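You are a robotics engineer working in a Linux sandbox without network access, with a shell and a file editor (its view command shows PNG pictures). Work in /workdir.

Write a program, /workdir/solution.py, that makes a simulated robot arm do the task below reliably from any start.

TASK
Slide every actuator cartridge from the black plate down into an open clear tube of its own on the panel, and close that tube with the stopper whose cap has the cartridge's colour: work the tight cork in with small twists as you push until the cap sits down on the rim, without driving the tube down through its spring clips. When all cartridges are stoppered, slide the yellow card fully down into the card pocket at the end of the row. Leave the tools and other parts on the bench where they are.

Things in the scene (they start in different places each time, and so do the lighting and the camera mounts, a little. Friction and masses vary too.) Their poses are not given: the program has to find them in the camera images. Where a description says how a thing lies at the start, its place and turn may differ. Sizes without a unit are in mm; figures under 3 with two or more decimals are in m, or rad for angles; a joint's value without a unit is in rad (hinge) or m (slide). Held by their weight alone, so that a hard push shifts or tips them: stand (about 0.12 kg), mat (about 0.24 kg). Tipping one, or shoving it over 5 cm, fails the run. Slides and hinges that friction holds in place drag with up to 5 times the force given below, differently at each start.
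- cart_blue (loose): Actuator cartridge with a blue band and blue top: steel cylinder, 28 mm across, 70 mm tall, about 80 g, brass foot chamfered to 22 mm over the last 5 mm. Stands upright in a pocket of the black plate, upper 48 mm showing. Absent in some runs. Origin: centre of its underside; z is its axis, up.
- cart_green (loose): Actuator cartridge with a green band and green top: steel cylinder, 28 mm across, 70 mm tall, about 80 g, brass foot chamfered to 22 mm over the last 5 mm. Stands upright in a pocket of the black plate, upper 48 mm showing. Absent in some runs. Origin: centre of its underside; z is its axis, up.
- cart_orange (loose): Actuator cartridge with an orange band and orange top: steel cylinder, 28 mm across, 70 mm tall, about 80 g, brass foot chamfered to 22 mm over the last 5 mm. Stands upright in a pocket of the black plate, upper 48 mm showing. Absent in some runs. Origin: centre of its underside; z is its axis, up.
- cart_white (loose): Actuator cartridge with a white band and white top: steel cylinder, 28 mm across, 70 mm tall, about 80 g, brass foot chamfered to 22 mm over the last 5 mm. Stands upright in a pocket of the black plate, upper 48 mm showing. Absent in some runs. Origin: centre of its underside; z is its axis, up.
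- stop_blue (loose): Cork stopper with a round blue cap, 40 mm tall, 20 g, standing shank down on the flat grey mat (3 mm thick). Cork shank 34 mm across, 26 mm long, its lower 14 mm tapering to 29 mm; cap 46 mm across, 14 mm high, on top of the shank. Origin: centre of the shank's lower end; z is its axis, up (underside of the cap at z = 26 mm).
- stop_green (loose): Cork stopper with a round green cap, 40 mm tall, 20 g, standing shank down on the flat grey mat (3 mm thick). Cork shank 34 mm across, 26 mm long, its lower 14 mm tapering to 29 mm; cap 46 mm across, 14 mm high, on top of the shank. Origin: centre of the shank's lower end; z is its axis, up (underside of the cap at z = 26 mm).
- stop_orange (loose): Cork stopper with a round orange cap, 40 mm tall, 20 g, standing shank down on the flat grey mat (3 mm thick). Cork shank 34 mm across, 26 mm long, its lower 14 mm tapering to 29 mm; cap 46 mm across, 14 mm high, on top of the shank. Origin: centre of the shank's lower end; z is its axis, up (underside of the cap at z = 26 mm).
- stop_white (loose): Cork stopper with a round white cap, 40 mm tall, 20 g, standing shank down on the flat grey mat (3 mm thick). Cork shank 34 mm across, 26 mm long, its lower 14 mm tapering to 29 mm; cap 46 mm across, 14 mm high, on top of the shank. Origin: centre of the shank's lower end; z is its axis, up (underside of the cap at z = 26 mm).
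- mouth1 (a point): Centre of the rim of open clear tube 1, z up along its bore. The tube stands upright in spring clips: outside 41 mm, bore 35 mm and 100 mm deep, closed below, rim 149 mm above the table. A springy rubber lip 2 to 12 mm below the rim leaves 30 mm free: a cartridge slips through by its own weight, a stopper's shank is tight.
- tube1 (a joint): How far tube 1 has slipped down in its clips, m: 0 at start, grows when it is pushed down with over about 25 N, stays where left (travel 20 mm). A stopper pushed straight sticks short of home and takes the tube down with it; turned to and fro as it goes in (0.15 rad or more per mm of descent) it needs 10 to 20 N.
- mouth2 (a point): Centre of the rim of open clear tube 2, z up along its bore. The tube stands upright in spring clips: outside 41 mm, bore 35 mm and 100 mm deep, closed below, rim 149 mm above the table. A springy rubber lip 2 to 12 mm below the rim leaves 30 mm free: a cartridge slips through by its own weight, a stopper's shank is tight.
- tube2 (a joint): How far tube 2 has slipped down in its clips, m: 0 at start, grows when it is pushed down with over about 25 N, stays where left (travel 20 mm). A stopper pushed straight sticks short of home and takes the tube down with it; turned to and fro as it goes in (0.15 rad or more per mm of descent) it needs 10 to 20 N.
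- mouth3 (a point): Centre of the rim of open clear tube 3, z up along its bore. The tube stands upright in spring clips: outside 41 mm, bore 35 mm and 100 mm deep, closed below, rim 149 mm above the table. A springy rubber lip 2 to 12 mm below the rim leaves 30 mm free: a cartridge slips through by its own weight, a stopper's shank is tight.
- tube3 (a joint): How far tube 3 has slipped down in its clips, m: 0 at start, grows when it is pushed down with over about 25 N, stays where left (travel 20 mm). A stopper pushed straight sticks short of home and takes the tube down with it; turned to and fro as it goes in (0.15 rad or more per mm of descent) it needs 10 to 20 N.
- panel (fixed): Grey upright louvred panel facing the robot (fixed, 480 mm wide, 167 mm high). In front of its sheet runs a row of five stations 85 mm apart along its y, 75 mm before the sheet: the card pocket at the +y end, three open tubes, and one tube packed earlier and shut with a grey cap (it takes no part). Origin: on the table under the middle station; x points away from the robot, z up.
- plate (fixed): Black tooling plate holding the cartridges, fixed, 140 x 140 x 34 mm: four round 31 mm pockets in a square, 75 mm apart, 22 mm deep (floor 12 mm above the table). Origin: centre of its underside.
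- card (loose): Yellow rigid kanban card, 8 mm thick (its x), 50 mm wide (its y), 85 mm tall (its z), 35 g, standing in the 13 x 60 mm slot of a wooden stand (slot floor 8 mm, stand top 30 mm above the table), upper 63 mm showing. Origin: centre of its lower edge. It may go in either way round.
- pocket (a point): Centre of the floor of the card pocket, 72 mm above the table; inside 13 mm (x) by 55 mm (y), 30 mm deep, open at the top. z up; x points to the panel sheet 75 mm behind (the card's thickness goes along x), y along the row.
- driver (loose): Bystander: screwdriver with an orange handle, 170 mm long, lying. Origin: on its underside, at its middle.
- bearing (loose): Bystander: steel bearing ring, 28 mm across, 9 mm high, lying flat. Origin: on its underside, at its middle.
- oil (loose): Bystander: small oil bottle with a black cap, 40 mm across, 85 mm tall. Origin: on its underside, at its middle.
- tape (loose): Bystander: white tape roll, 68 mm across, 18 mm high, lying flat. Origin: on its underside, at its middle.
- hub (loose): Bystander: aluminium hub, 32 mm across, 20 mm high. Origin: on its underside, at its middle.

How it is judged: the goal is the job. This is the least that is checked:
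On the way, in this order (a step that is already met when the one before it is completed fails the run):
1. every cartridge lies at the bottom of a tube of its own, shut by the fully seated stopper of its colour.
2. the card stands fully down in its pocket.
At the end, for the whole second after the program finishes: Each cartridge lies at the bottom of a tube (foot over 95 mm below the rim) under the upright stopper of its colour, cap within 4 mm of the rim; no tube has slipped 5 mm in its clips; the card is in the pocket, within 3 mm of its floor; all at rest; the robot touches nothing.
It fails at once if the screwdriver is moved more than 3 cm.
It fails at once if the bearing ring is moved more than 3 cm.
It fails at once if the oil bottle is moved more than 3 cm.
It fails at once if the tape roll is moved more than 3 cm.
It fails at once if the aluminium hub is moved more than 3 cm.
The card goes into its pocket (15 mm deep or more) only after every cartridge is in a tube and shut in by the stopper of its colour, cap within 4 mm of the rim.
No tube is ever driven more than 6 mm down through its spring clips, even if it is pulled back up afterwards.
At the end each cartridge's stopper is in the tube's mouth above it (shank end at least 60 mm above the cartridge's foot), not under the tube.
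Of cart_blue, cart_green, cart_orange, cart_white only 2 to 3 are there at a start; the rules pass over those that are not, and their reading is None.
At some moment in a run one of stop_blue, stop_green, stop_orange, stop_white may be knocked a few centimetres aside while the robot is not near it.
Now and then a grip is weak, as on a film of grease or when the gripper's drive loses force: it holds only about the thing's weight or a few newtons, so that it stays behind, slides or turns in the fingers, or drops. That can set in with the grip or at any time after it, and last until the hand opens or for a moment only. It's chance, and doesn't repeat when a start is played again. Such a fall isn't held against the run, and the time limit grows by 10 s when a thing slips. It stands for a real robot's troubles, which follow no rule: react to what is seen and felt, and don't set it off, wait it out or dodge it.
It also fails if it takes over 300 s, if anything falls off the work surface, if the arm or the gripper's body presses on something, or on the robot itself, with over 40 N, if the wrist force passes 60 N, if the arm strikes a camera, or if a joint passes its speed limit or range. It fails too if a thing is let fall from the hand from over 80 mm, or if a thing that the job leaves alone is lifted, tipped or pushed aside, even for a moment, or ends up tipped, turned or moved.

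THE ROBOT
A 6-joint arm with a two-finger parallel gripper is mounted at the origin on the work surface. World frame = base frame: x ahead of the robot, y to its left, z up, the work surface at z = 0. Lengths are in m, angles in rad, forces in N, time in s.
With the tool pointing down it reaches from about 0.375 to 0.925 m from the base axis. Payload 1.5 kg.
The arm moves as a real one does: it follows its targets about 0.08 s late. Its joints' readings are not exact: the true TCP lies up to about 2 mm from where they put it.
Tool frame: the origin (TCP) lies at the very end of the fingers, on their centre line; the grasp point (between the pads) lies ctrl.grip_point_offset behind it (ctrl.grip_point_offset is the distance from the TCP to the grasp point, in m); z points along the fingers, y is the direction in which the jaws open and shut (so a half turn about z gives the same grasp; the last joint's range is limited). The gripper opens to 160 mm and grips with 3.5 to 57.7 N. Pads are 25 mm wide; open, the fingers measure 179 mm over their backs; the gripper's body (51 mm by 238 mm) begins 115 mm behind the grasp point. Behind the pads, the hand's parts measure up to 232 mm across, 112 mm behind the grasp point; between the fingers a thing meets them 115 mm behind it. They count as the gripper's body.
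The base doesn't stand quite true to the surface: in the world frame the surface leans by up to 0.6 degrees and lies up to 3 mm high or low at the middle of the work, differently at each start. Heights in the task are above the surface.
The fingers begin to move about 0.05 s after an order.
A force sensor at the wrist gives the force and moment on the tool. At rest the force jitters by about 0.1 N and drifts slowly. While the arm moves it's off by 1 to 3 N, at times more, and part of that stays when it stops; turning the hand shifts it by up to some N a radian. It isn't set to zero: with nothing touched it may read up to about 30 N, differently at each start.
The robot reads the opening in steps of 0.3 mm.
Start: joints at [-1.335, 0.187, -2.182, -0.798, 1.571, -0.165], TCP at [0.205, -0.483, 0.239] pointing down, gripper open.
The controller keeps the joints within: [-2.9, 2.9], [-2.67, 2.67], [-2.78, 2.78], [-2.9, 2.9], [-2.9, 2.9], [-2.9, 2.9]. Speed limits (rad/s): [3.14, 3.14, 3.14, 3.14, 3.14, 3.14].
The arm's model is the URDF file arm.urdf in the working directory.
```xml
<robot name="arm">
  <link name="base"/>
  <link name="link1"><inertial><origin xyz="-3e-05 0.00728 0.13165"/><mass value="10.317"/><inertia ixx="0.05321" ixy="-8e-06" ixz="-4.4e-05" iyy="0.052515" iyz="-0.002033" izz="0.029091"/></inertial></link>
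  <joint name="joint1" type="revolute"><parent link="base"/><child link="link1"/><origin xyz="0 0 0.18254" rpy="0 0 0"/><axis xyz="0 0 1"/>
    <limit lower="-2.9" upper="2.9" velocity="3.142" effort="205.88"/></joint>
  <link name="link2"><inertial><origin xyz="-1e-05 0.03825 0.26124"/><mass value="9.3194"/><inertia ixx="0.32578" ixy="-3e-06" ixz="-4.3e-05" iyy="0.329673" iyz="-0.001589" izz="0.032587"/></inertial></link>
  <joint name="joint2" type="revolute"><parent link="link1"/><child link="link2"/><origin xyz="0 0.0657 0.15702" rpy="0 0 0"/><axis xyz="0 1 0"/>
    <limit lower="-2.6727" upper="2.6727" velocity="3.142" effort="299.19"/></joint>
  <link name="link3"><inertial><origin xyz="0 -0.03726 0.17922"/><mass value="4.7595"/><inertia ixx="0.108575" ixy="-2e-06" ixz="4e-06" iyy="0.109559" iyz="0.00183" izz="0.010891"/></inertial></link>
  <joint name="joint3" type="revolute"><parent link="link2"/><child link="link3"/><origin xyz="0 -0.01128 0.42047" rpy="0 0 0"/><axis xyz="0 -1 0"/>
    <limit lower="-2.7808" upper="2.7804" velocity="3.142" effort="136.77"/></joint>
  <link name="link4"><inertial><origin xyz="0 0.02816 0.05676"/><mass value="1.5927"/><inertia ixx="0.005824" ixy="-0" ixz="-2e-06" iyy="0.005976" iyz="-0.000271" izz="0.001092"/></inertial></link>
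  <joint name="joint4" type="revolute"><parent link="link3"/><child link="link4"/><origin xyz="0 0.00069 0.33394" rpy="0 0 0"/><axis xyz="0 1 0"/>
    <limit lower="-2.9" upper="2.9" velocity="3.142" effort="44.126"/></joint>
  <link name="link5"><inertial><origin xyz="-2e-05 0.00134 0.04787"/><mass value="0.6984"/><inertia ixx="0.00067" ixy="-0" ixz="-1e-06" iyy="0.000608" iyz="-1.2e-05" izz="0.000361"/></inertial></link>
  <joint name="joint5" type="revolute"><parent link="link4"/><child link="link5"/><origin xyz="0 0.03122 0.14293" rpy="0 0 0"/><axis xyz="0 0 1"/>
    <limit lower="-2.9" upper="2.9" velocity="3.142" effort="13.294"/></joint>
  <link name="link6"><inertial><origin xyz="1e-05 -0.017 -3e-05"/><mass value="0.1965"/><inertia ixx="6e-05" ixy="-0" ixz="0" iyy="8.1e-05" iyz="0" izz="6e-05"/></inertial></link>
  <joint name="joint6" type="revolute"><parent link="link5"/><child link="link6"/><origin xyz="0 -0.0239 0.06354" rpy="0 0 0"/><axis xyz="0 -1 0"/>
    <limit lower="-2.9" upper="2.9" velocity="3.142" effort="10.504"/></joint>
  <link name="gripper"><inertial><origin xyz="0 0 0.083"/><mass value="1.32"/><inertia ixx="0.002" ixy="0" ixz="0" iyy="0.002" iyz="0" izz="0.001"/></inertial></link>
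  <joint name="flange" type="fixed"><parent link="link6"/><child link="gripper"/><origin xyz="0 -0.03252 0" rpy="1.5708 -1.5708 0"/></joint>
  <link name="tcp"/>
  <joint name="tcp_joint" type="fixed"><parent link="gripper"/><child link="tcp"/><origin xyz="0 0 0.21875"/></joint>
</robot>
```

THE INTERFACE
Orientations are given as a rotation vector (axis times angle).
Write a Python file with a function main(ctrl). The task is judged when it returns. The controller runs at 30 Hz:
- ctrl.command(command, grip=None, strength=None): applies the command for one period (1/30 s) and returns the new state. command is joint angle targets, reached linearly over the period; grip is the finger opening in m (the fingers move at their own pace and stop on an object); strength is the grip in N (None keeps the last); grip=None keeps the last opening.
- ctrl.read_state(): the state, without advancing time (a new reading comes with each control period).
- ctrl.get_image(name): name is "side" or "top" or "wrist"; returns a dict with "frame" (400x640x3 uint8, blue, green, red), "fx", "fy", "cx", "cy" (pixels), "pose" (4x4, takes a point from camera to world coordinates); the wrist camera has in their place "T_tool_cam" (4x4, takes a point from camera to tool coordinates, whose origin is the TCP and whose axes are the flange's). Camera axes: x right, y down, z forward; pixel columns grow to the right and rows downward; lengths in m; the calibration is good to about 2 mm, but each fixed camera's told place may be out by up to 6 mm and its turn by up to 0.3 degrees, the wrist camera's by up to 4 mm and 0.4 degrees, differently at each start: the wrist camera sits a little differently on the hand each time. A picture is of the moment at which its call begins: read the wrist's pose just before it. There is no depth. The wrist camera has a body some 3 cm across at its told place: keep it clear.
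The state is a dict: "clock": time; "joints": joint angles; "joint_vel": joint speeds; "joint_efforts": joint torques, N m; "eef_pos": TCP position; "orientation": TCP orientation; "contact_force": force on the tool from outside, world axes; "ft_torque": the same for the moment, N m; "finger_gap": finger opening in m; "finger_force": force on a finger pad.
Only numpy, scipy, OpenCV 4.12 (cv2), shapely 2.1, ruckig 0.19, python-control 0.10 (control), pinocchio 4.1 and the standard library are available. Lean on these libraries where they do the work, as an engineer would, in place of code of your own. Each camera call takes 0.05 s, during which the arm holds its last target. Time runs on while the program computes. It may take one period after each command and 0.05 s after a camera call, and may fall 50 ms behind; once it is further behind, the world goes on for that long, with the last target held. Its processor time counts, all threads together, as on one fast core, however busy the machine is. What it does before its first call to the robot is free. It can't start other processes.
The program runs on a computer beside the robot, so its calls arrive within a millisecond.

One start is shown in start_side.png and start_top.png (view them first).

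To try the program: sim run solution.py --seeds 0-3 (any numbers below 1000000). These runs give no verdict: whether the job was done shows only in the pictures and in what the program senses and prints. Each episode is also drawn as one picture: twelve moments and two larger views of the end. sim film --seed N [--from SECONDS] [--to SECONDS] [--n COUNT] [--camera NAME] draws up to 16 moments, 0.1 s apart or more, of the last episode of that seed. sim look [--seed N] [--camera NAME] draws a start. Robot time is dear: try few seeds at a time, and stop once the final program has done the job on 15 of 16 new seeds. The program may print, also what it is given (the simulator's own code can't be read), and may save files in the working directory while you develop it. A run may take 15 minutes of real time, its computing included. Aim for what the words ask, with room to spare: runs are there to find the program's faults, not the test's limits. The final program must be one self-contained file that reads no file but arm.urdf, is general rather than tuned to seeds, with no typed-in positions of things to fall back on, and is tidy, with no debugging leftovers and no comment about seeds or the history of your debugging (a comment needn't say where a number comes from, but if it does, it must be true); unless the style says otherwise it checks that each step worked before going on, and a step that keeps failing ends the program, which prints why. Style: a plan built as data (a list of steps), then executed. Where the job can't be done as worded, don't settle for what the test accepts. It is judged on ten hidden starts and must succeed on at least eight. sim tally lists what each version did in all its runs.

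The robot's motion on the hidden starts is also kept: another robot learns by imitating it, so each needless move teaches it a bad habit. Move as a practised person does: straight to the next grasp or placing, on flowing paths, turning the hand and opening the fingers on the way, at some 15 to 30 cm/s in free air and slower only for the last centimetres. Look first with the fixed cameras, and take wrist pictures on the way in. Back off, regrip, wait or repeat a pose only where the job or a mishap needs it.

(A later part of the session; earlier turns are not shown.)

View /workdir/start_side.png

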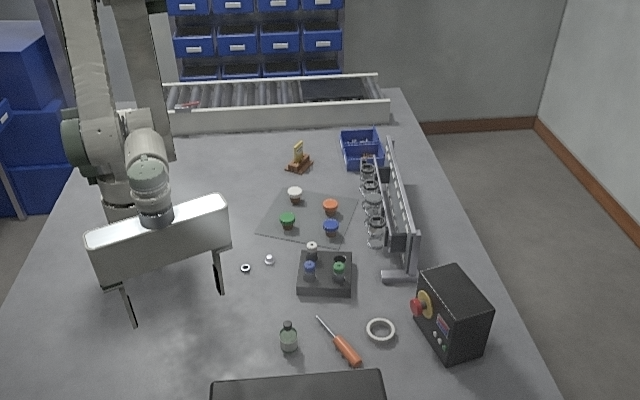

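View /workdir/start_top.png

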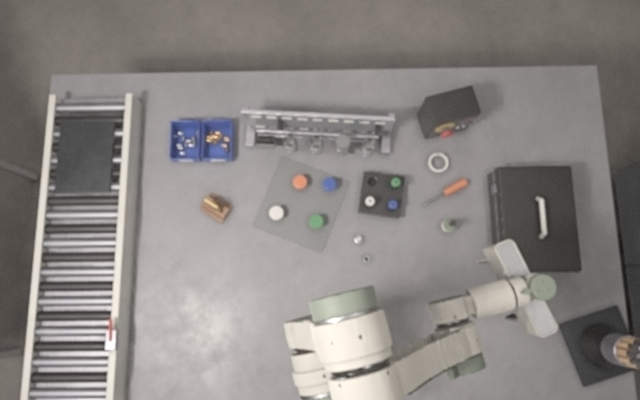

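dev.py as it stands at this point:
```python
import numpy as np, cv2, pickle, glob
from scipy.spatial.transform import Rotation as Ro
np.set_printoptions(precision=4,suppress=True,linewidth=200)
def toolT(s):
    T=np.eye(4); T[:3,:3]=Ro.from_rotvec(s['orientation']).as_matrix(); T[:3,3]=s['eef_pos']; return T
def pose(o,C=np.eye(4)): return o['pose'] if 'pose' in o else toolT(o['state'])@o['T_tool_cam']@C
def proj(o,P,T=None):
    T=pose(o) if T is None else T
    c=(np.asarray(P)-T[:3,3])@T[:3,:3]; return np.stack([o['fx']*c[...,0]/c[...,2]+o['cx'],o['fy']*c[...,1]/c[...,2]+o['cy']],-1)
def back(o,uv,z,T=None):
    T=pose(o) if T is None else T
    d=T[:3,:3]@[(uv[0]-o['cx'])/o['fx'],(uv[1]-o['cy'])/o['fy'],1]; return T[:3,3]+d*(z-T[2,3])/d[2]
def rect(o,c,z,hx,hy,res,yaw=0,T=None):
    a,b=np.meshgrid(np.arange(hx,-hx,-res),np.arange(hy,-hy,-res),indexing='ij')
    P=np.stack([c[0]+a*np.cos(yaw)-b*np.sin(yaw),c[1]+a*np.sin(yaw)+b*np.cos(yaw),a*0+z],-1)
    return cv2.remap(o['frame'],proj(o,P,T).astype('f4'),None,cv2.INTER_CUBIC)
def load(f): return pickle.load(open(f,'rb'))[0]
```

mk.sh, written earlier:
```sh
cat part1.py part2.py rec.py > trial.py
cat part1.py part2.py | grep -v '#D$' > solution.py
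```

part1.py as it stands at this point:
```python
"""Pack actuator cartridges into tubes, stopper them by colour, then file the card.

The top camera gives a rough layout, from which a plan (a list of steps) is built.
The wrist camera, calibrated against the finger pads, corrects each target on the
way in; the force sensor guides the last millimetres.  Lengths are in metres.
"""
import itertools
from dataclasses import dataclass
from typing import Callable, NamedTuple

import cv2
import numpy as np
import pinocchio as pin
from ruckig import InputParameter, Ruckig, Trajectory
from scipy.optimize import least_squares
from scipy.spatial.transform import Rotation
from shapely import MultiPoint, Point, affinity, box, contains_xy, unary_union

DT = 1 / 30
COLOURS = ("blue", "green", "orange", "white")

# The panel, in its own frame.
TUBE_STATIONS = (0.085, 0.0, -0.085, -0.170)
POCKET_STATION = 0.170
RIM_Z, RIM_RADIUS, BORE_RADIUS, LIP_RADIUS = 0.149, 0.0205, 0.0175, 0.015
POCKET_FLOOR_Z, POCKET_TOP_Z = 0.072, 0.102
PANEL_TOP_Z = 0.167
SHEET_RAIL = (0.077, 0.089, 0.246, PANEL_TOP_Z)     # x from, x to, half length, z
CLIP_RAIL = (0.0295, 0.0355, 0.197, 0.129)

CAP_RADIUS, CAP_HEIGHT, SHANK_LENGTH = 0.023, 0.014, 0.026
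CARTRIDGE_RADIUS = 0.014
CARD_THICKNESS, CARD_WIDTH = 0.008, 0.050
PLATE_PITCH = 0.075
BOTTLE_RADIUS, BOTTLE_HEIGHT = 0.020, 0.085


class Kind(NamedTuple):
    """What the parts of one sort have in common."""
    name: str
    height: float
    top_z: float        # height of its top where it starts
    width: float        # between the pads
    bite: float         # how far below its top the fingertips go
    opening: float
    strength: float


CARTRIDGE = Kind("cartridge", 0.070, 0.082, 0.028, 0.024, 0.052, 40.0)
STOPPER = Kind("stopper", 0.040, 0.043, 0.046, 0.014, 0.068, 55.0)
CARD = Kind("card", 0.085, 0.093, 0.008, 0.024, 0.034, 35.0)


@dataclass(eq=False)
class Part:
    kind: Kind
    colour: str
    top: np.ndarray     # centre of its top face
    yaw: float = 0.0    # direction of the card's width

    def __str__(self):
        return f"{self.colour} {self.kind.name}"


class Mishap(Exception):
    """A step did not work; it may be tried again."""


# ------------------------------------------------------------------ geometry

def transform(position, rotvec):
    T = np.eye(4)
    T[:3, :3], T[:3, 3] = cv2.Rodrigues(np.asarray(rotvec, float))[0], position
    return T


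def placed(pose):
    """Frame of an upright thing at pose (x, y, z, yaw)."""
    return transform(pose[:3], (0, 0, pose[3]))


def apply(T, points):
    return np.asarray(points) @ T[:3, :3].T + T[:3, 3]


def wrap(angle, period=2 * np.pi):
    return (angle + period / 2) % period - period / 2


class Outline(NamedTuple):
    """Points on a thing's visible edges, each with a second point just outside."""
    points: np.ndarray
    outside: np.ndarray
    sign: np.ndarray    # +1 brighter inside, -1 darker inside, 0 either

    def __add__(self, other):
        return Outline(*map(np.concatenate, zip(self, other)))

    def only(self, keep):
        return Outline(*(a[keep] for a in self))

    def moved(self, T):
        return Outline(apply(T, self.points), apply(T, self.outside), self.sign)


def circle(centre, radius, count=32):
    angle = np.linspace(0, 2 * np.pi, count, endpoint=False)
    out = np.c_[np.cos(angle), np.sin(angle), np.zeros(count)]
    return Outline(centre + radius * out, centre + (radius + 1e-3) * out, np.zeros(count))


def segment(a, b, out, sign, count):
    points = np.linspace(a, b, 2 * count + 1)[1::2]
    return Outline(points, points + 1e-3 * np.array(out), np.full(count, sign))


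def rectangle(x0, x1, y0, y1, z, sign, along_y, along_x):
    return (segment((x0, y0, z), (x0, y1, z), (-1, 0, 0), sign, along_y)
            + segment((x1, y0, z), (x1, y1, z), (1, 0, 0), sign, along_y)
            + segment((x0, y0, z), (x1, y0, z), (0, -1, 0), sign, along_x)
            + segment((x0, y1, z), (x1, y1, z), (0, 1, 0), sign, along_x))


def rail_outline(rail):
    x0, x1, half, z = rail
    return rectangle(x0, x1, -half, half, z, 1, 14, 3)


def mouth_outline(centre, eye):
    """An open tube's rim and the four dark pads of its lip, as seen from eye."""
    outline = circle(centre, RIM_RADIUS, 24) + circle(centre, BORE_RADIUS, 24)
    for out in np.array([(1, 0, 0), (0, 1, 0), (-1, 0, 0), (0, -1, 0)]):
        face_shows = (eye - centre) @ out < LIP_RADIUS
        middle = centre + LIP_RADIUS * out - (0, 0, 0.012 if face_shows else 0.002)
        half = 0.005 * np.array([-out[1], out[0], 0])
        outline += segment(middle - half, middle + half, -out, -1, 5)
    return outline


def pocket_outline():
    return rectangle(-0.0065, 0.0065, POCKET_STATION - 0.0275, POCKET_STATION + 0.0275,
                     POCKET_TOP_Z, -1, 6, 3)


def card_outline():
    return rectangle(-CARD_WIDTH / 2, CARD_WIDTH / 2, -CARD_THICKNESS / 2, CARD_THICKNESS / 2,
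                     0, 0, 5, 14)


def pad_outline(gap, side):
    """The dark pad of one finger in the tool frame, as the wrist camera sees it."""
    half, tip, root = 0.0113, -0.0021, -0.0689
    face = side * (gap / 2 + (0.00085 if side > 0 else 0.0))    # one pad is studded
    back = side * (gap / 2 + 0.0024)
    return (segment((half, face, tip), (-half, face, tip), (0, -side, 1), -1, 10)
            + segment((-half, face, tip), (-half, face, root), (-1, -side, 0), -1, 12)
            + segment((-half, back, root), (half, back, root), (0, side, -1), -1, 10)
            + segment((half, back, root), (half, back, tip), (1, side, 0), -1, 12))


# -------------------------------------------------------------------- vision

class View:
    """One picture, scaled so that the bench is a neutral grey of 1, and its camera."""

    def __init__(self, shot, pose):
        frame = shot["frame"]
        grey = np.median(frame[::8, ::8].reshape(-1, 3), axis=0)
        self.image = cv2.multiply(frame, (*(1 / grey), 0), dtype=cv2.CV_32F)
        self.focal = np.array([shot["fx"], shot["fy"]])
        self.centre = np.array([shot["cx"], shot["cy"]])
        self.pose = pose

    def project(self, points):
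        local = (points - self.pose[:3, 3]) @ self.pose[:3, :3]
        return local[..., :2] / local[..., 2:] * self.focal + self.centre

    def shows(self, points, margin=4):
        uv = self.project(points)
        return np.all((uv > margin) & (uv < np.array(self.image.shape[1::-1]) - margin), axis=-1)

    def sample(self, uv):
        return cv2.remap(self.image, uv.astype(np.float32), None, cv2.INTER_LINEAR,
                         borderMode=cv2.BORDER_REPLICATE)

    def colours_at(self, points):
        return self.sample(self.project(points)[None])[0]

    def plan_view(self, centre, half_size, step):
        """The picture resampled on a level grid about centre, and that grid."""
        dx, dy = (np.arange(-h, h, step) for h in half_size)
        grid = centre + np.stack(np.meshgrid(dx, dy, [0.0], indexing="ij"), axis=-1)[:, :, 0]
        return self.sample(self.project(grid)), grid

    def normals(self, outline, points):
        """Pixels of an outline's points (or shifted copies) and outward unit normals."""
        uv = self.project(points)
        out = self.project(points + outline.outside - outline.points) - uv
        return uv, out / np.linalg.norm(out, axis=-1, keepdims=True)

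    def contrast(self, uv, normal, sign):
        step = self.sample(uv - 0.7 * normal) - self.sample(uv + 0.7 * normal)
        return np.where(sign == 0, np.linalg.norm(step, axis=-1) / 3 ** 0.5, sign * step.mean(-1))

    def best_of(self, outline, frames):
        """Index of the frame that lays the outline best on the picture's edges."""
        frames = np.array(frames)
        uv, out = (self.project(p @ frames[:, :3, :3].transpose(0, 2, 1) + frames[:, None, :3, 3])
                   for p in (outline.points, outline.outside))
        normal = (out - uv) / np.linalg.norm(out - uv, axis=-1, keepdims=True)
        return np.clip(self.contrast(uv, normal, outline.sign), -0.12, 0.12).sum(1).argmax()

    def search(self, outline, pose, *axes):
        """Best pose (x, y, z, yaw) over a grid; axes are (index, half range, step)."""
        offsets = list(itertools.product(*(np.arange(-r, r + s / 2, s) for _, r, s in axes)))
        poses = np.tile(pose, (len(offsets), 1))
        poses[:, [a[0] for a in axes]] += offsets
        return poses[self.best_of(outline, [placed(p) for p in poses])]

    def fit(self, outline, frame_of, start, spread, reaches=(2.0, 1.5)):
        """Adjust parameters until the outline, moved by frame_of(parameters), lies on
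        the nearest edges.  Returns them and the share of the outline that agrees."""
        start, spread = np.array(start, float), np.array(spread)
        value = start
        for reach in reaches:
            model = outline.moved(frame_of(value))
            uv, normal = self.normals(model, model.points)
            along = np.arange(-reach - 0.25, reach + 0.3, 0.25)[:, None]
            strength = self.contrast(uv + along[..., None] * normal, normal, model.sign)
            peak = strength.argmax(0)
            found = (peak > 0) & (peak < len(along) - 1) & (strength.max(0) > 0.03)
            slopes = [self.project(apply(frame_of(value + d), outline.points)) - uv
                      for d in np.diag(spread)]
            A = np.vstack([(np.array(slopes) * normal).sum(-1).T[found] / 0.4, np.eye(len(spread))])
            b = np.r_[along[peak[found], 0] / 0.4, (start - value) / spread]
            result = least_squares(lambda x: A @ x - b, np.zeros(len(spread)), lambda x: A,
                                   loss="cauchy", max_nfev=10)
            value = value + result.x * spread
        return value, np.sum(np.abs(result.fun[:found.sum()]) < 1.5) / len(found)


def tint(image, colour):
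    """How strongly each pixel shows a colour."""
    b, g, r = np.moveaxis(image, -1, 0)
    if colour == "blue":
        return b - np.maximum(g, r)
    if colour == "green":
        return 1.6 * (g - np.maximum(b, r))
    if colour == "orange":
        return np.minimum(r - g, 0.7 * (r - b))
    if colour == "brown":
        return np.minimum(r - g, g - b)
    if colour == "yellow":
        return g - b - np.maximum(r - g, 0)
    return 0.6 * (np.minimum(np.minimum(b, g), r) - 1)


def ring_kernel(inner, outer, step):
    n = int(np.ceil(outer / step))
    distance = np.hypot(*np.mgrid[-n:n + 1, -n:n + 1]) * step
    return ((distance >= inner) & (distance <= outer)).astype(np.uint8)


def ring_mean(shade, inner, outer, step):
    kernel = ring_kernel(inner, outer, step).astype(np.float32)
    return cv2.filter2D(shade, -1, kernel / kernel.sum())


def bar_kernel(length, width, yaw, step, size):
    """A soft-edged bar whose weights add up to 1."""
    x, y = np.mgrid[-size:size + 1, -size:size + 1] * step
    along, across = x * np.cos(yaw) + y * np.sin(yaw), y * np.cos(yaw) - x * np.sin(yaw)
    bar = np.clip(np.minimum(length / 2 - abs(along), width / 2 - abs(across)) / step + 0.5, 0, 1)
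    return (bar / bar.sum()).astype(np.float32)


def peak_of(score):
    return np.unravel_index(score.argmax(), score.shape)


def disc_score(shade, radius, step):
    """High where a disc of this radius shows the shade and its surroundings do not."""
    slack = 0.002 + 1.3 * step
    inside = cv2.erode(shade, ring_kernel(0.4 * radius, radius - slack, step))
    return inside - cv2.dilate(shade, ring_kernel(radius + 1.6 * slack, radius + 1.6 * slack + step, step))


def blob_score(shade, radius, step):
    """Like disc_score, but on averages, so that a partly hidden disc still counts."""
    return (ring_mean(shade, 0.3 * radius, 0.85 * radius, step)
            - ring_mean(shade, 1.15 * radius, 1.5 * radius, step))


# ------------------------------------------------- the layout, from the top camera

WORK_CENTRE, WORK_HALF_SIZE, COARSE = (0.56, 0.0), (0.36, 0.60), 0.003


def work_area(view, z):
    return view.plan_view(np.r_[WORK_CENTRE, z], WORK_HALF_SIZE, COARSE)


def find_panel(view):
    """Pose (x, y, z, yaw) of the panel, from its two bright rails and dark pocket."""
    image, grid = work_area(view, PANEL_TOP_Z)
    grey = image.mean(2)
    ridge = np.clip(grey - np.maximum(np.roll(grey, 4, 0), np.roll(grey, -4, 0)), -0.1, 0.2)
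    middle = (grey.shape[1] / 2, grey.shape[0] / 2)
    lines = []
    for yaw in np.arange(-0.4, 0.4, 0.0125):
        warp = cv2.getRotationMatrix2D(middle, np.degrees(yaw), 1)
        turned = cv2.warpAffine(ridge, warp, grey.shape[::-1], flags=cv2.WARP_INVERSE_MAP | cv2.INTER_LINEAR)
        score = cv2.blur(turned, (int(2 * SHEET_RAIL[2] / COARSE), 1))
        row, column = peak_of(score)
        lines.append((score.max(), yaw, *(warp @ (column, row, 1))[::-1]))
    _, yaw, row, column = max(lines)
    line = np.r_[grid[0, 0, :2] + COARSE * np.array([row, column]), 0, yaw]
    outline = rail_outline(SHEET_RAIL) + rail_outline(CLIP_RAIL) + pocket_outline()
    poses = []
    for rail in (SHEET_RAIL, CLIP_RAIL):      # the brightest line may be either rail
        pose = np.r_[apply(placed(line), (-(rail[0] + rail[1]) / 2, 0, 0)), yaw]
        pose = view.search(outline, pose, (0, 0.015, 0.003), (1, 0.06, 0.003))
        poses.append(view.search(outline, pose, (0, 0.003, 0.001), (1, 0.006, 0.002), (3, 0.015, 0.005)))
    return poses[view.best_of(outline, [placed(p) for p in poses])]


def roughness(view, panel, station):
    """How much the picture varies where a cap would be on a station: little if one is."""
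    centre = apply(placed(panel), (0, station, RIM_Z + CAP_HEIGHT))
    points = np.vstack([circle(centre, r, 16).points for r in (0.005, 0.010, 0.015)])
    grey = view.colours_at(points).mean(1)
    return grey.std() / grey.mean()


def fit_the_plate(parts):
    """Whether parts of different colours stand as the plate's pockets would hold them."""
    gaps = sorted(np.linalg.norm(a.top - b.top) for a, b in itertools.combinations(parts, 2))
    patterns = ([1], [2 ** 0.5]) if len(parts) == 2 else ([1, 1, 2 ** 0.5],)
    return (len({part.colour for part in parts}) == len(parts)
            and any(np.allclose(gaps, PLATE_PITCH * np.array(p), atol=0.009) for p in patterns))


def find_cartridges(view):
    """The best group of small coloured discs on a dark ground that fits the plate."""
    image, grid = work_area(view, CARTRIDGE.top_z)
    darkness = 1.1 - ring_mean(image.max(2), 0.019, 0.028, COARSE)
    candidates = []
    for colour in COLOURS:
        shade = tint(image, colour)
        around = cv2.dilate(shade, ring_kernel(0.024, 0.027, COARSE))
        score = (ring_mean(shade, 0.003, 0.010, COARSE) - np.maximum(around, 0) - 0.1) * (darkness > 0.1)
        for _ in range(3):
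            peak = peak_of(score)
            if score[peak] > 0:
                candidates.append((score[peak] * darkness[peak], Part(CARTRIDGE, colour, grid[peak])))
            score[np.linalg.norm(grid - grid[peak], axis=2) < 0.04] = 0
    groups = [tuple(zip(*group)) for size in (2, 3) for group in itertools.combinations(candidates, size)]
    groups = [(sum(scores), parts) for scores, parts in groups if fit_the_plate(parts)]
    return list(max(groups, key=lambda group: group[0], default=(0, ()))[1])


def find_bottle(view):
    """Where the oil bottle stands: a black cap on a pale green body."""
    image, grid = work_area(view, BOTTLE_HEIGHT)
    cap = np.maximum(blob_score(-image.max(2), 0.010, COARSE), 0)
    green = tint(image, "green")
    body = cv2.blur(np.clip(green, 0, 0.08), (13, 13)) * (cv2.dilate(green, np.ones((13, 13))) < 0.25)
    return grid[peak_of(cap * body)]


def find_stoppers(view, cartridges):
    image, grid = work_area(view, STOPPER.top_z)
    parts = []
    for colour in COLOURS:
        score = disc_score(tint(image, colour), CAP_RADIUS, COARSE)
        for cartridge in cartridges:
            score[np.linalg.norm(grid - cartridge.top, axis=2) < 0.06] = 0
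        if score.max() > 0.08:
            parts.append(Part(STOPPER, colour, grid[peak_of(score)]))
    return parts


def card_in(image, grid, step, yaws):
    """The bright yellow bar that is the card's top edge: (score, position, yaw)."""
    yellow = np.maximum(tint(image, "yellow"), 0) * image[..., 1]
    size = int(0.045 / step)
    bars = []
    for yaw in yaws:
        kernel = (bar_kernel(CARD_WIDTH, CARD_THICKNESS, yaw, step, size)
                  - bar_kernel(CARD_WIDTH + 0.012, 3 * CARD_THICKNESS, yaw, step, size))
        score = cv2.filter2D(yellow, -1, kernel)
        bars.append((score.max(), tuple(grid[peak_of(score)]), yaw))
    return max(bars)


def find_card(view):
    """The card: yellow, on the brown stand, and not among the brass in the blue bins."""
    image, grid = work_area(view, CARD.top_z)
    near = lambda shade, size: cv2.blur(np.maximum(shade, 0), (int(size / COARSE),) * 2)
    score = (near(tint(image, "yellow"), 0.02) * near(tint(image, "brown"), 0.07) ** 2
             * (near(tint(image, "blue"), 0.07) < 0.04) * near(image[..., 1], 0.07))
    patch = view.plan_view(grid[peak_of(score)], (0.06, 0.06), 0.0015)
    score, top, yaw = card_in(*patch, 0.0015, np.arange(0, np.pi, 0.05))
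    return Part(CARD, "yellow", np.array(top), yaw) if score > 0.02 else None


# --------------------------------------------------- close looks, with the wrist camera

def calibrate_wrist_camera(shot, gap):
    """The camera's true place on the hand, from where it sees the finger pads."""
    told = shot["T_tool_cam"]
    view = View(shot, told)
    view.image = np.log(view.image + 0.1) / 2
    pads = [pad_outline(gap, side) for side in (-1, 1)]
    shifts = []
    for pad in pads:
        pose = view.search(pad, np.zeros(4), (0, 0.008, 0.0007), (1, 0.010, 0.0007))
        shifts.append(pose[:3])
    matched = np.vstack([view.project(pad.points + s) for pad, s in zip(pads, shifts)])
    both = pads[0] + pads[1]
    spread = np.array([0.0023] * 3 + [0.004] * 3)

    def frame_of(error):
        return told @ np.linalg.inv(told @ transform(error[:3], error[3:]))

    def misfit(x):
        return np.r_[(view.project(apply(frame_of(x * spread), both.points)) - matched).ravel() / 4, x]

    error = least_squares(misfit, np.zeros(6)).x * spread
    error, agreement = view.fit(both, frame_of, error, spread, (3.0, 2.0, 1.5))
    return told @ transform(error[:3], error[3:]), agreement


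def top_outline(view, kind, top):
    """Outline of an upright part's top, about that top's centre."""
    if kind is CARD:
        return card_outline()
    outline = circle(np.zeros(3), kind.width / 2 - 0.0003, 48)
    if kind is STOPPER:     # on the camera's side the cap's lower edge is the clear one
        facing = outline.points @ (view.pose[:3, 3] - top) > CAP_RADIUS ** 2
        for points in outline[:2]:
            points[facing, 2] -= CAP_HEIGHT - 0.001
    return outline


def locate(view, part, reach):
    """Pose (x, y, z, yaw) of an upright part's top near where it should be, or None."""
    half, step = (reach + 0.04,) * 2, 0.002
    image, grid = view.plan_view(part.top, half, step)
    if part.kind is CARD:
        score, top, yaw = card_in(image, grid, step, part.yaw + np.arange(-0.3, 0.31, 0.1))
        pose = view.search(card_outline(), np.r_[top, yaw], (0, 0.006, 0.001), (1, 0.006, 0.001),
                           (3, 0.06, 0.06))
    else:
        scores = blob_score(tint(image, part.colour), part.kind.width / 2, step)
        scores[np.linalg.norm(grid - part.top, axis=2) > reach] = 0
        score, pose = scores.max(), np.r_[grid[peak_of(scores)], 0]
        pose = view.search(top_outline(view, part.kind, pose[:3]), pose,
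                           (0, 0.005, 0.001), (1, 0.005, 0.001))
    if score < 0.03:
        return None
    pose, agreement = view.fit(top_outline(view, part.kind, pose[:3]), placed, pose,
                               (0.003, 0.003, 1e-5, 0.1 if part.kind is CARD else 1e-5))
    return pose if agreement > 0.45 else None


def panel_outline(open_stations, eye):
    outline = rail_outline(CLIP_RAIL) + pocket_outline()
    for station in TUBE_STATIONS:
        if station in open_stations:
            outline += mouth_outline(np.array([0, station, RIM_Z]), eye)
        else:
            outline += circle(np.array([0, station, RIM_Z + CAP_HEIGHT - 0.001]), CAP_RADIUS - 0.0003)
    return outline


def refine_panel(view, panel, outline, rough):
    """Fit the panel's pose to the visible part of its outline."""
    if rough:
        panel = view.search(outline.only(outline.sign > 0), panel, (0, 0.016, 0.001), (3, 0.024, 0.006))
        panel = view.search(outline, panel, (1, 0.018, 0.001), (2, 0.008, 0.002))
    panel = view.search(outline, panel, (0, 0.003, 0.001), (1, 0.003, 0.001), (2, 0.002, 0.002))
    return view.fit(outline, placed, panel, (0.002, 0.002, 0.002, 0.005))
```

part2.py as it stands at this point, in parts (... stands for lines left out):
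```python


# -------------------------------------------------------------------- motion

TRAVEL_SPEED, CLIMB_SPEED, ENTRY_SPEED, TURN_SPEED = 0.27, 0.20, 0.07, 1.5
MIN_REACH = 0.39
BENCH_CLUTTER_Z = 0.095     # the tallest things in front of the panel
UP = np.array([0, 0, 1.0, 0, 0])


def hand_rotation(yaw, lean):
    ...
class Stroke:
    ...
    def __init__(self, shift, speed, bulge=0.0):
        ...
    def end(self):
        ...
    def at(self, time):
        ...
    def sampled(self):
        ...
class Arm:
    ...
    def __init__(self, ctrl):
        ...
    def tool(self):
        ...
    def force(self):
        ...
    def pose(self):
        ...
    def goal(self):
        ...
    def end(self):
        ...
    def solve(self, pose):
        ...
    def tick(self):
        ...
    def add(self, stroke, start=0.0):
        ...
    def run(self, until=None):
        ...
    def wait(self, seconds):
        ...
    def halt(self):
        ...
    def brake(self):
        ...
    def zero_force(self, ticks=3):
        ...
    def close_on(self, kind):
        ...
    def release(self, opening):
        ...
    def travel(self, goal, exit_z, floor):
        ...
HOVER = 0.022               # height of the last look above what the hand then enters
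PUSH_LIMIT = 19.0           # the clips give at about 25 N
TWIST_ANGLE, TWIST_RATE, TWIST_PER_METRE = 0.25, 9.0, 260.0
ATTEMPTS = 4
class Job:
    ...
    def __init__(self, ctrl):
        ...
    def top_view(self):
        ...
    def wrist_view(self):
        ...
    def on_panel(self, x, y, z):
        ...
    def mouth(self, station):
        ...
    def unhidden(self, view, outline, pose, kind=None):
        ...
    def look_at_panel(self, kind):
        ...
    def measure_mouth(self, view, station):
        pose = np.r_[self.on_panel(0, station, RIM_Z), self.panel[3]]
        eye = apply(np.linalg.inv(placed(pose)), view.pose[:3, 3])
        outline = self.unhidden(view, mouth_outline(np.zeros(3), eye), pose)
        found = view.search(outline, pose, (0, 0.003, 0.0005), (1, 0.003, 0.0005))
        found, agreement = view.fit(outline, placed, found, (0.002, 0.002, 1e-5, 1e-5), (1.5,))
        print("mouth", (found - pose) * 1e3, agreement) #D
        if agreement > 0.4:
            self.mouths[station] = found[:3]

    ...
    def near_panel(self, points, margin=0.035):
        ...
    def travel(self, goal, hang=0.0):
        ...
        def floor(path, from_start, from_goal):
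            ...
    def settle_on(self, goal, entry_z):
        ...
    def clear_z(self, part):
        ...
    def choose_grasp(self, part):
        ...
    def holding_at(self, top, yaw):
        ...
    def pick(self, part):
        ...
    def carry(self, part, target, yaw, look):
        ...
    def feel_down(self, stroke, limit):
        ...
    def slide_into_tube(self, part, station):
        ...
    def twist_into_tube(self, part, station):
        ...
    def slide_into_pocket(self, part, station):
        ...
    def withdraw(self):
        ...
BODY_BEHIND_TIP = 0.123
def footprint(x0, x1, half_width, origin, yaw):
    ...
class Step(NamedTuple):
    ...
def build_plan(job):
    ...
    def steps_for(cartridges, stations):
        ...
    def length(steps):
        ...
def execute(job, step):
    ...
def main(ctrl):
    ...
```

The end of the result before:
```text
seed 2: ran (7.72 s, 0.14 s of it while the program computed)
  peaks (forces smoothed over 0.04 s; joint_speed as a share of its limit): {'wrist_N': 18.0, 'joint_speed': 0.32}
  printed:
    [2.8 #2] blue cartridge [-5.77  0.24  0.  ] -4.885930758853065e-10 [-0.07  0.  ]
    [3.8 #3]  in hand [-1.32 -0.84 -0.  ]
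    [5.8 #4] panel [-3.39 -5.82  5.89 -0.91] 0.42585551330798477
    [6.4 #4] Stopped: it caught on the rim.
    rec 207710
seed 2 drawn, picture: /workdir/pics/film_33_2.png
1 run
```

```bash
cd /workdir; cat > v1.py <<'E'
import sys,pickle,cv2,numpy as np
S,log=pickle.load(open(f'runs/{sys.argv[1]}.pkl','rb'))
ii=[int(a) for a in sys.argv[2:]] or range(len(S))
ims=[cv2.resize(S[i]['frame'],None,fx=1.25,fy=1.25) if len(ii)<9 else S[i]['frame'][:,60:593].copy() for i in ii]
for i,m in zip(ii,ims): cv2.putText(m,f"{i} {S[i]['state']['clock']:.1f}",(5,20),0,.6,(0,0,255),2)
n=2 if len(ii)<9 else 3
while len(ims)%n: ims.append(ims[0]*0)
cv2.imwrite('m.png',np.vstack([np.hstack(ims[i:i+n]) for i in range(0,len(ims),n)]))
E
cat > v2.py <<'E'
import sys,pickle,cv2,numpy as np
np.set_printoptions(precision=1,suppress=True,linewidth=200)
S,log=pickle.load(open(f'runs/{sys.argv[1]}.pkl','rb')); a,b=map(float,sys.argv[2:4]); k=int(sys.argv[4]) if len(sys.argv)>4 else 1
f0=None
for q,g,s in log[::k]:
    if a<=s['clock']<=b:
        f0=s['contact_force'] if f0 is None else f0
        print(f"{s['clock']:.2f}",s['eef_pos']*1e3,s['contact_force']-f0,f"gap {s['finger_gap']*1e3:.1f} {s['finger_force']:.0f}")
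E
python3 v1.py 207710 2 3 4; python3 v2.py 207710 2.2 7 2
```

View /workdir/m.png

```text
2.21 [394.9 -68.6 233.7] [0. 0. 0.] gap 51.8 0
2.27 [403.5 -52.7 232.1] [ 0.6 -1.1  1.2] gap 51.8 0
2.34 [412.2 -36.6 226.9] [ 0.1 -0.8  1.7] gap 51.8 0
2.41 [420.6 -20.5 217.2] [-0.3  0.   1.3] gap 51.8 0
2.48 [428.   -4.2 204. ] [-0.4 -1.1  0.4] gap 51.8 0
2.54 [434.5  12.2 189.3] [ 0.  -0.9  0.1] gap 51.8 0
2.61 [441.3  28.6 174.9] [-0.3 -0.3 -0.2] gap 51.8 0
2.67 [448.3  44.8 160.9] [-0.6 -0.2 -0.9] gap 51.8 0
2.79 [458.1  69.  138.1] [ 3.3  5.  -5.1] gap 51.8 0
2.86 [460.4  72.8 133.2] [-2.8 -3.8  1.1] gap 51.8 0
2.92 [466.5  81.4 127. ] [1.5 0.7 0.6] gap 51.8 0
2.99 [466.4  86.5 118.4] [ 0.7  0.7 -0.8] gap 51.8 0
3.06 [466.   88.3 111.2] [-0.3 -0.7  0.8] gap 51.8 0
3.12 [465.3  88.6 102.9] [-0.4 -0.5  0.3] gap 51.8 0
3.19 [465.2  88.4  93.5] [-0.1 -1.   0.1] gap 51.8 0
3.26 [465.2  88.5  84. ] [-0.2 -0.9 -0.4] gap 51.8 0
3.33 [465.3  88.4  74.5] [ 0.4 -1.1 -0.1] gap 51.8 0
3.39 [464.7  88.4  65.6] [ 0.2 -0.8 -0.5] gap 51.8 0
3.46 [463.8  88.3  59.1] [-0.  -0.6 -1.5] gap 51.8 0
3.52 [463.7  88.4  56.9] [-0.  -0.8 -1.1] gap 51.8 0
3.59 [464.5  88.4  57.7] [ 0.2 -0.8  0.4] gap 51.1 0
3.66 [465.1  88.2  58.5] [ 0.1 -0.8 -0. ] gap 42.3 0
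3.73 [465.1  87.9  58.9] [-0.1 -1.2  0.3] gap 30.0 0
3.84 [465.   87.6  58.9] [-0.  -0.5  0.3] gap 27.3 40
3.91 [464.9  87.5  58.9] [ 0.2 -0.4  0.5] gap 27.3 40
3.98 [464.4  87.3  59. ] [ 0.3 -0.6 -1.4] gap 27.3 40
4.04 [463.3  87.2  60.9] [ 2.4 -0.5 -3.5] gap 27.3 40
4.11 [463.1  87.1  67.5] [ 2.6 -0.6 -3. ] gap 27.3 40
4.17 [462.7  87.1  78.1] [-0.1 -0.4 -0.9] gap 27.3 40
4.24 [461.5  87.1  90.8] [-0.6 -0.5 -2.1] gap 27.3 40
4.31 [462.6  86.4 105.2] [-0.2 -0.1 -0.6] gap 27.3 40
4.38 [465.   83.8 119.1] [-1.6  0.5 -0.9] gap 27.3 40
4.44 [469.6  77.8 132.5] [-1.   0.6 -1. ] gap 27.3 40
4.51 [477.2  68.3 145.9] [-2.   0.8 -0.2] gap 27.3 40
4.58 [487.3  55.8 159.3] [-0.4  0.4 -0.9] gap 27.3 40
4.64 [498.6  41.8 172.6] [ 0.2 -0.8 -0.3] gap 27.3 40
4.71 [509.9  27.4 185.8] [ 0.2 -1.4 -0.1] gap 27.3 40
4.78 [521.1  13.3 198.8] [ 0.8 -0.6 -1.2] gap 27.3 40
4.84 [532.8  -0.7 211.3] [ 0.2  0.5 -0.4] gap 27.3 40
4.91 [544.8 -14.8 221.6] [ 0.  -1.  -0.1] gap 27.3 40
4.97 [556.7 -28.9 228.2] [-0.4 -0.8  0. ] gap 27.3 40
5.04 [567.7 -42.9 229.7] [-0.9 -0.7 -0. ] gap 27.3 40
5.11 [577.7 -56.7 228.2] [ 0.1 -1.4 -1.8] gap 27.3 40
5.17 [588.1 -70.4 226.6] [-0.3 -1.  -1.9] gap 27.3 40
5.24 [599.2 -84.4 226. ] [ 0.1 -0.3 -1.4] gap 27.3 40
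5.31 [610.6 -98.4 225.9] [-0.2 -0.2 -2.1] gap 27.3 40
5.38 [ 621.9 -112.4  225.7] [-0.3  0.  -1.4] gap 27.3 40
5.44 [ 633.2 -126.3  225.5] [-0.4 -0.3 -0.7] gap 27.3 40
5.51 [ 644.4 -140.2  225.3] [-1.2 -0.6 -1.1] gap 27.3 40
5.58 [ 655.4 -154.   225. ] [-0.2 -0.2 -0.6] gap 27.3 40
5.64 [ 665.2 -166.5  224.8] [ 0.8 -1.  -1.1] gap 27.3 40
5.71 [ 672.7 -176.2  224.4] [ 1.6 -2.2 -0.7] gap 27.3 40
5.83 [ 678.2 -183.4  222.4] [-0.5 -1.9 -1.4] gap 27.3 40
5.89 [ 679.8 -183.   221.4] [0.9 0.  0.2] gap 27.3 40
5.96 [ 680.5 -184.9  218.8] [-0.  -0.1 -1. ] gap 27.3 40
6.03 [ 679.8 -187.6  215.7] [ 0.  -0.6 -0.4] gap 27.3 40
6.09 [ 679.  -189.9  212. ] [-0.6 -1.2 -0.4] gap 27.3 40
6.16 [ 678.7 -190.8  207.5] [-0.  -0.9 -0.6] gap 27.3 40
6.22 [ 678.9 -190.5  202.5] [ 0.1 -0.5 -0.8] gap 27.3 40
6.29 [ 679.  -190.6  197.7] [ 0.2 -0.8 -0.9] gap 27.3 40
6.36 [ 679.1 -190.9  193. ] [-0.3 -0.5 -1. ] gap 27.3 40
6.42 [ 680.3 -191.   189.7] [-3.2  1.6 11. ] gap 27.3 40
```

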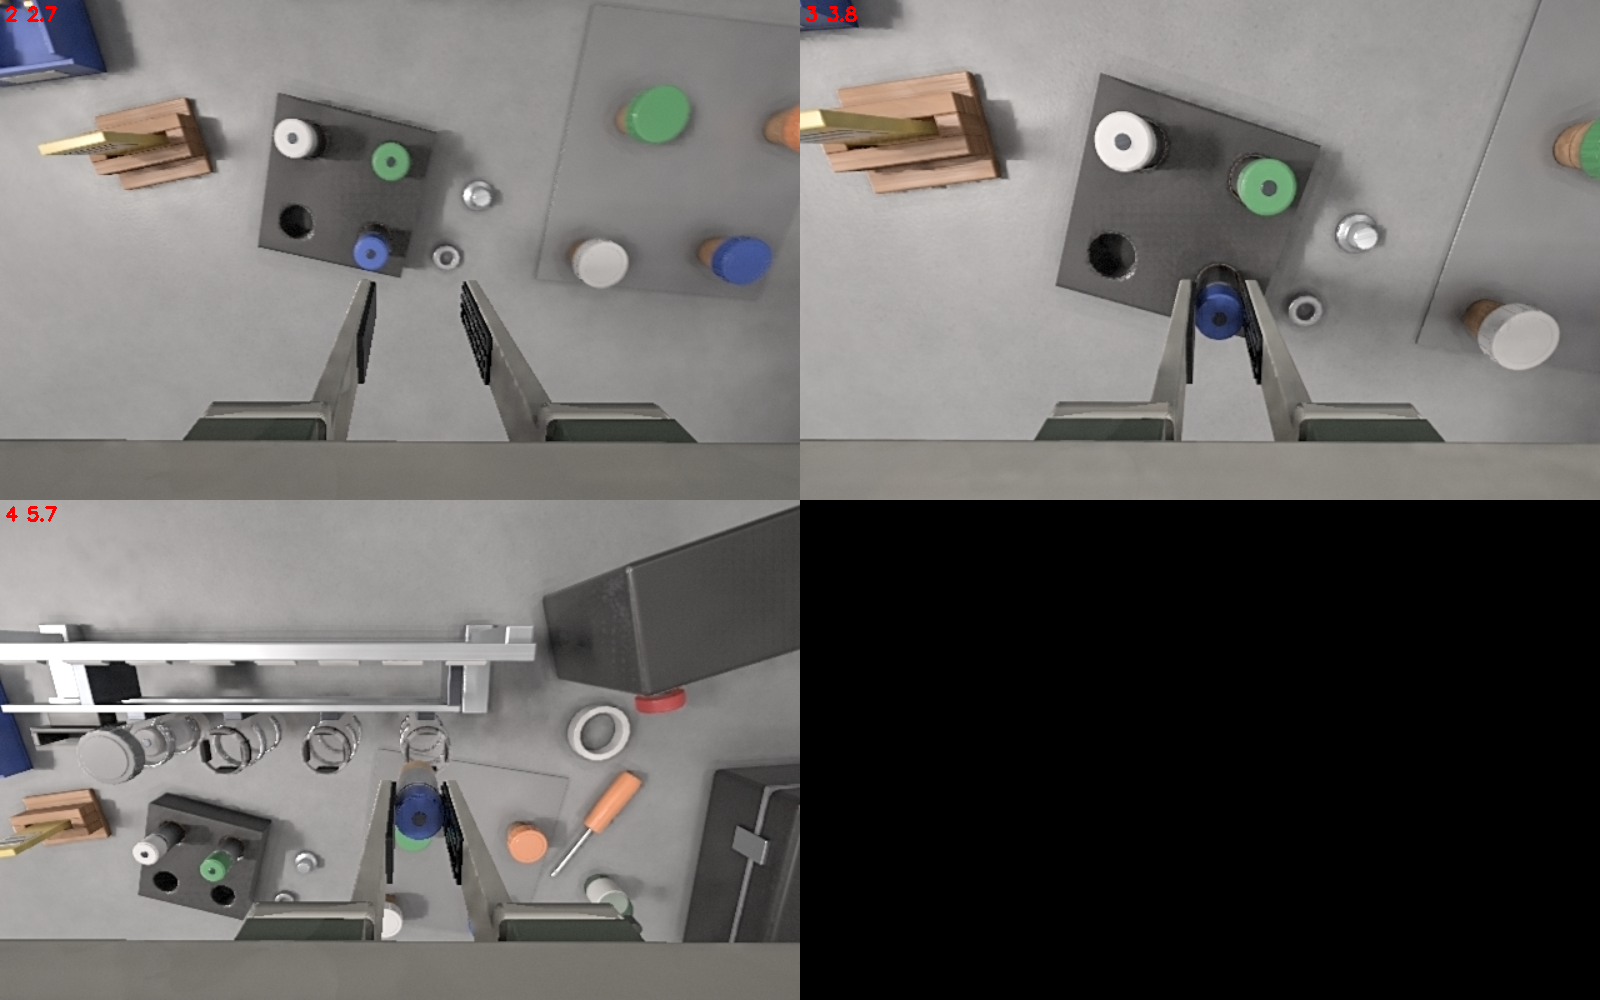

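```bash
cd /workdir; cat > t10.py <<'E'
from part1 import *
from dev import load,glob,toolT
np.set_printoptions(precision=1,suppress=True,linewidth=200)
def score(w,outline,poses):
    frames=np.array([placed(p) for p in poses])
    uv, out = (w.project(p @ frames[:, :3, :3].transpose(0, 2, 1) + frames[:, None, :3, 3]) for p in (outline.points, outline.outside))
    normal = (out - uv) / np.linalg.norm(out - uv, axis=-1, keepdims=True)
    return np.clip(w.contrast(uv, normal, outline.sign), -0.12, 0.12).mean(1)
for f,ii in (('runs/207710',(4,)),('data/p2',(6,8,10)),('data/p209497',(6,8,10)),('data/p248256',(6,8,10)),('data/p188265',(6,8,10))):
    L=load(f+'.pkl'); v=View(L[0],L[0]['pose']); p=find_panel(v); j=1 if 'runs' in f else 2; C,_=calibrate_wrist_camera(L[j],L[j]['state']['finger_gap'])
    op=sorted(TUBE_STATIONS,key=lambda s:roughness(v,p,s))[1:]
    for i in ii:
        o=L[i]; w=View(o,toolT(o['state'])@C); eye=apply(np.linalg.inv(placed(p)),w.pose[:3,3]); ol=panel_outline(op,eye); ol=ol.only(w.shows(apply(placed(p),ol.points)))
        q,a=refine_panel(w,p,ol,True)
        G=np.array(list(itertools.product(np.arange(-6,7,1),np.arange(-10,11,1),np.arange(-10,11,2),(-6,-3,0,3,6))))*1e-3+np.r_[q[0],p[1],0,q[3]]
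        s=np.concatenate([score(w,ol,G[k:k+2000]) for k in range(0,len(G),2000)]); line=f'{f} {i} fit {(q-p)*1e3} {a:.2f} {score(w,ol,[q])[0]*1e3:.0f} |'
        for _ in range(3):
            k=s.argmax(); line+=f' {(G[k]-p)*1e3} {s[k]*1e3:.0f}'; s[abs(G-G[k])[:,:3].max(1)<.0025]=0
        print(line)
E
python3 t10.py
```

```text
runs/207710 4 fit [-2.9 -7.2  7.8  1.2] 0.32 79 | [-4.9 -2.  -2.   1.2] 91 [-3.9 -3.   2.  -1.8] 91 [ -4.9  -3.  -10.    7.2] 81
data/p2 6 fit [-7.2 -2.  -0.6 -1.1] 0.61 106 | [-7.2 -2.  -2.  -1.1] 109 [-8.2 -1.   2.   1.9] 98 [-6.2 -4.  -6.  -4.1] 95
data/p2 8 fit [-6.9 -1.5 -1.5 -0.3] 0.62 103 | [-6.9 -1.  -2.  -0.3] 102 [-6.9 -1.   2.  -0.3] 92 [-6.9 -3.  -6.  -0.3] 91
data/p2 10 fit [-8.3 -1.1 -0.9 -0.1] 0.60 97 | [-8.3 -2.  -2.  -0.1] 94 [-8.3  0.   2.  -0.1] 85 [-8.3 -5.  -6.  -3.1] 82
data/p209497 6 fit [ 4.1  4.3 -1.8  0.5] 0.54 105 | [ 4.1  4.  -4.   0.5] 105 [4.1 4.  0.  0.5] 101 [ 4.1  2.  -8.   0.5] 97
data/p209497 8 fit [4.9 4.4 0.5 4. ] 0.43 96 | [ 4.9  5.  -2.   4. ] 104 [5.9 4.  2.  4. ] 95 [6.9 3.  6.  4. ] 86
data/p209497 10 fit [ 3.4  4.8 -0.4  4. ] 0.41 87 | [ 3.4  5.  -2.   1. ] 89 [4.4 5.  2.  1. ] 86 [ 1.4  3.  -6.  -2. ] 79
data/p248256 6 fit [ 3.7  3.9 -0.1 -9.4] 0.50 95 | [ 3.7  4.  -2.  -9.4] 100 [ 2.7  4.   2.  -9.4] 95 [ 4.7  2.  -6.  -9.4] 92
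data/p248256 8 fit [  4.1   4.9   0.6 -10.6] 0.58 103 | [ 4.1  5.   0.  -7.6] 103 [  4.1   5.    4.  -10.6] 93 [  4.1   4.   -4.  -10.6] 92
data/p248256 10 fit [  2.6   4.6  -0.  -10.4] 0.62 97 | [  2.6   5.    0.  -10.4] 96 [ 2.6  9.   0.  -7.4] 86 [  2.6   2.   -4.  -10.4] 86
data/p188265 6 fit [ 0.7 -0.8  1.1  0.4] 0.67 112 | [ 0.7 -1.   0.   0.4] 112 [-0.3 -1.   4.   0.4] 103 [ 1.7 -2.  -4.   0.4] 97
data/p188265 8 fit [ 1.1 -0.2  1.2  1.5] 0.67 108 | [1.1 0.  2.  1.5] 108 [ 1.1 -1.  -2.  -1.5] 91 [1.1 0.  6.  4.5] 89
data/p188265 10 fit [-0.4 -0.9 -0.2  1.5] 0.59 97 | [-0.4 -1.   0.   1.5] 97 [-0.4  0.   4.   1.5] 88 [-0.4  0.  -4.  -1.5] 82
```

```bash
cd /workdir; python3 - <<'E'
s=open('part1.py').read()
a=s.index('    def best_of'); b=s.index('    def fit(')
s=s[:a]+'''    def search(self, outline, pose, *axes):
        """The pose (x, y, z, yaw) that lays the outline best on the picture's edges, and its
        score, over a small grid about pose; axes are (direction, half range, step)."""
        model = outline.moved(placed(pose))
        uv, normal = self.normals(model)
        directions = np.array([axis[0] for axis in axes])
        slopes = [(self.project(apply(placed(pose + 1e-3 * d), outline.points)) - uv) / 1e-3 for d in directions]
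        offsets = np.array(list(itertools.product(*(np.arange(-r, r + s / 2, s) for _, r, s in axes))))
        shifted = (uv + np.tensordot(offsets, slopes, 1)).astype(np.float32)
        scores = np.clip(self.contrast(shifted, normal.astype(np.float32), outline.sign), -0.12, 0.12).mean(1)
        return pose + offsets[scores.argmax()] @ directions, scores.max()

'''+s[b:]
a=s.index('    def normals'); b=s.index('    def search')
s=s[:a]+'''    def normals(self, outline):
        """Pixels of an outline's points and their outward unit normals."""
        uv = self.project(outline.points)
        out = self.project(outline.outside) - uv
        return uv, out / np.linalg.norm(out, axis=-1, keepdims=True)

    def contrast(self, uv, normal, sign):
        step = self.sample(uv - 0.7 * normal) - self.sample(uv + 0.7 * normal)
        third = np.full(3, 1 / 3, np.float32)
        return np.where(sign == 0, np.sqrt(step ** 2 @ third), sign * (step @ third))

'''+s[b:]
s=s.replace("self.normals(model, model.points)","self.normals(model)")
import re
s=re.sub(r"\((\d), (0\.\d+), (0\.\d+)\)(?=[,)])",lambda m:f"({['X','Y','Z','YAW'][int(m[1])]}, {m[2]}, {m[3]})",s)
s=s.replace("pose = view.search(","pose, _ = view.search(").replace("return poses[view.best_of(outline, [placed(p) for p in poses])]","return max(poses, key=lambda found: found[1])[0]")
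s=s.replace('COLOURS = (','X, Y, Z, YAW = np.eye(4)      # directions in which a pose (x, y, z, yaw) can change\nCOLOURS = (')
a=s.index('def refine_panel')
s=s[:a]+'''def refine_panel(view, panel, outline, rough):
    """Fit the panel's pose to the visible part of its outline."""
    eye = apply(np.linalg.inv(placed(panel)), view.pose[:3, 3])
    along_sight = Z + X * eye[0] / (eye[2] - RIM_Z)
    if rough:
        panel, _ = view.search(outline.only(outline.sign > 0), panel, (X, 0.018, 0.001), (YAW, 0.024, 0.004))
        panel, _ = view.search(outline, panel, (X, 0.002, 0.001), (Y, 0.016, 0.001), (along_sight, 0.006, 0.003))
    panel, _ = view.search(outline, panel, (X, 0.002, 0.001), (Y, 0.002, 0.001),
                           (along_sight, 0.002, 0.002), (YAW, 0.004, 0.004))
    return view.fit(outline, placed, panel, (0.002, 0.002, 0.002, 0.005), (1.5, 1.25))
'''
open('part1.py','w').write(s)
s=open('part2.py').read()
s=s.replace("found = view.search(outline, pose, (0, 0.003, 0.0005), (1, 0.003, 0.0005))","found, _ = view.search(outline, pose, (X, 0.003, 0.0005), (Y, 0.003, 0.0005))")
s=s.replace("0.27, 0.20, 0.07, 1.5","0.26, 0.18, 0.07, 1.5")
open('part2.py','w').write(s)
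E
grep -n "search(" part1.py; sed -i "s/^        G=np.*/        print(f,i,(q-p)*1e3,round(a,2)); continue\n&/" t10.py; python3 t10.py; sh mk.sh; sim run trial.py --seeds 2
```

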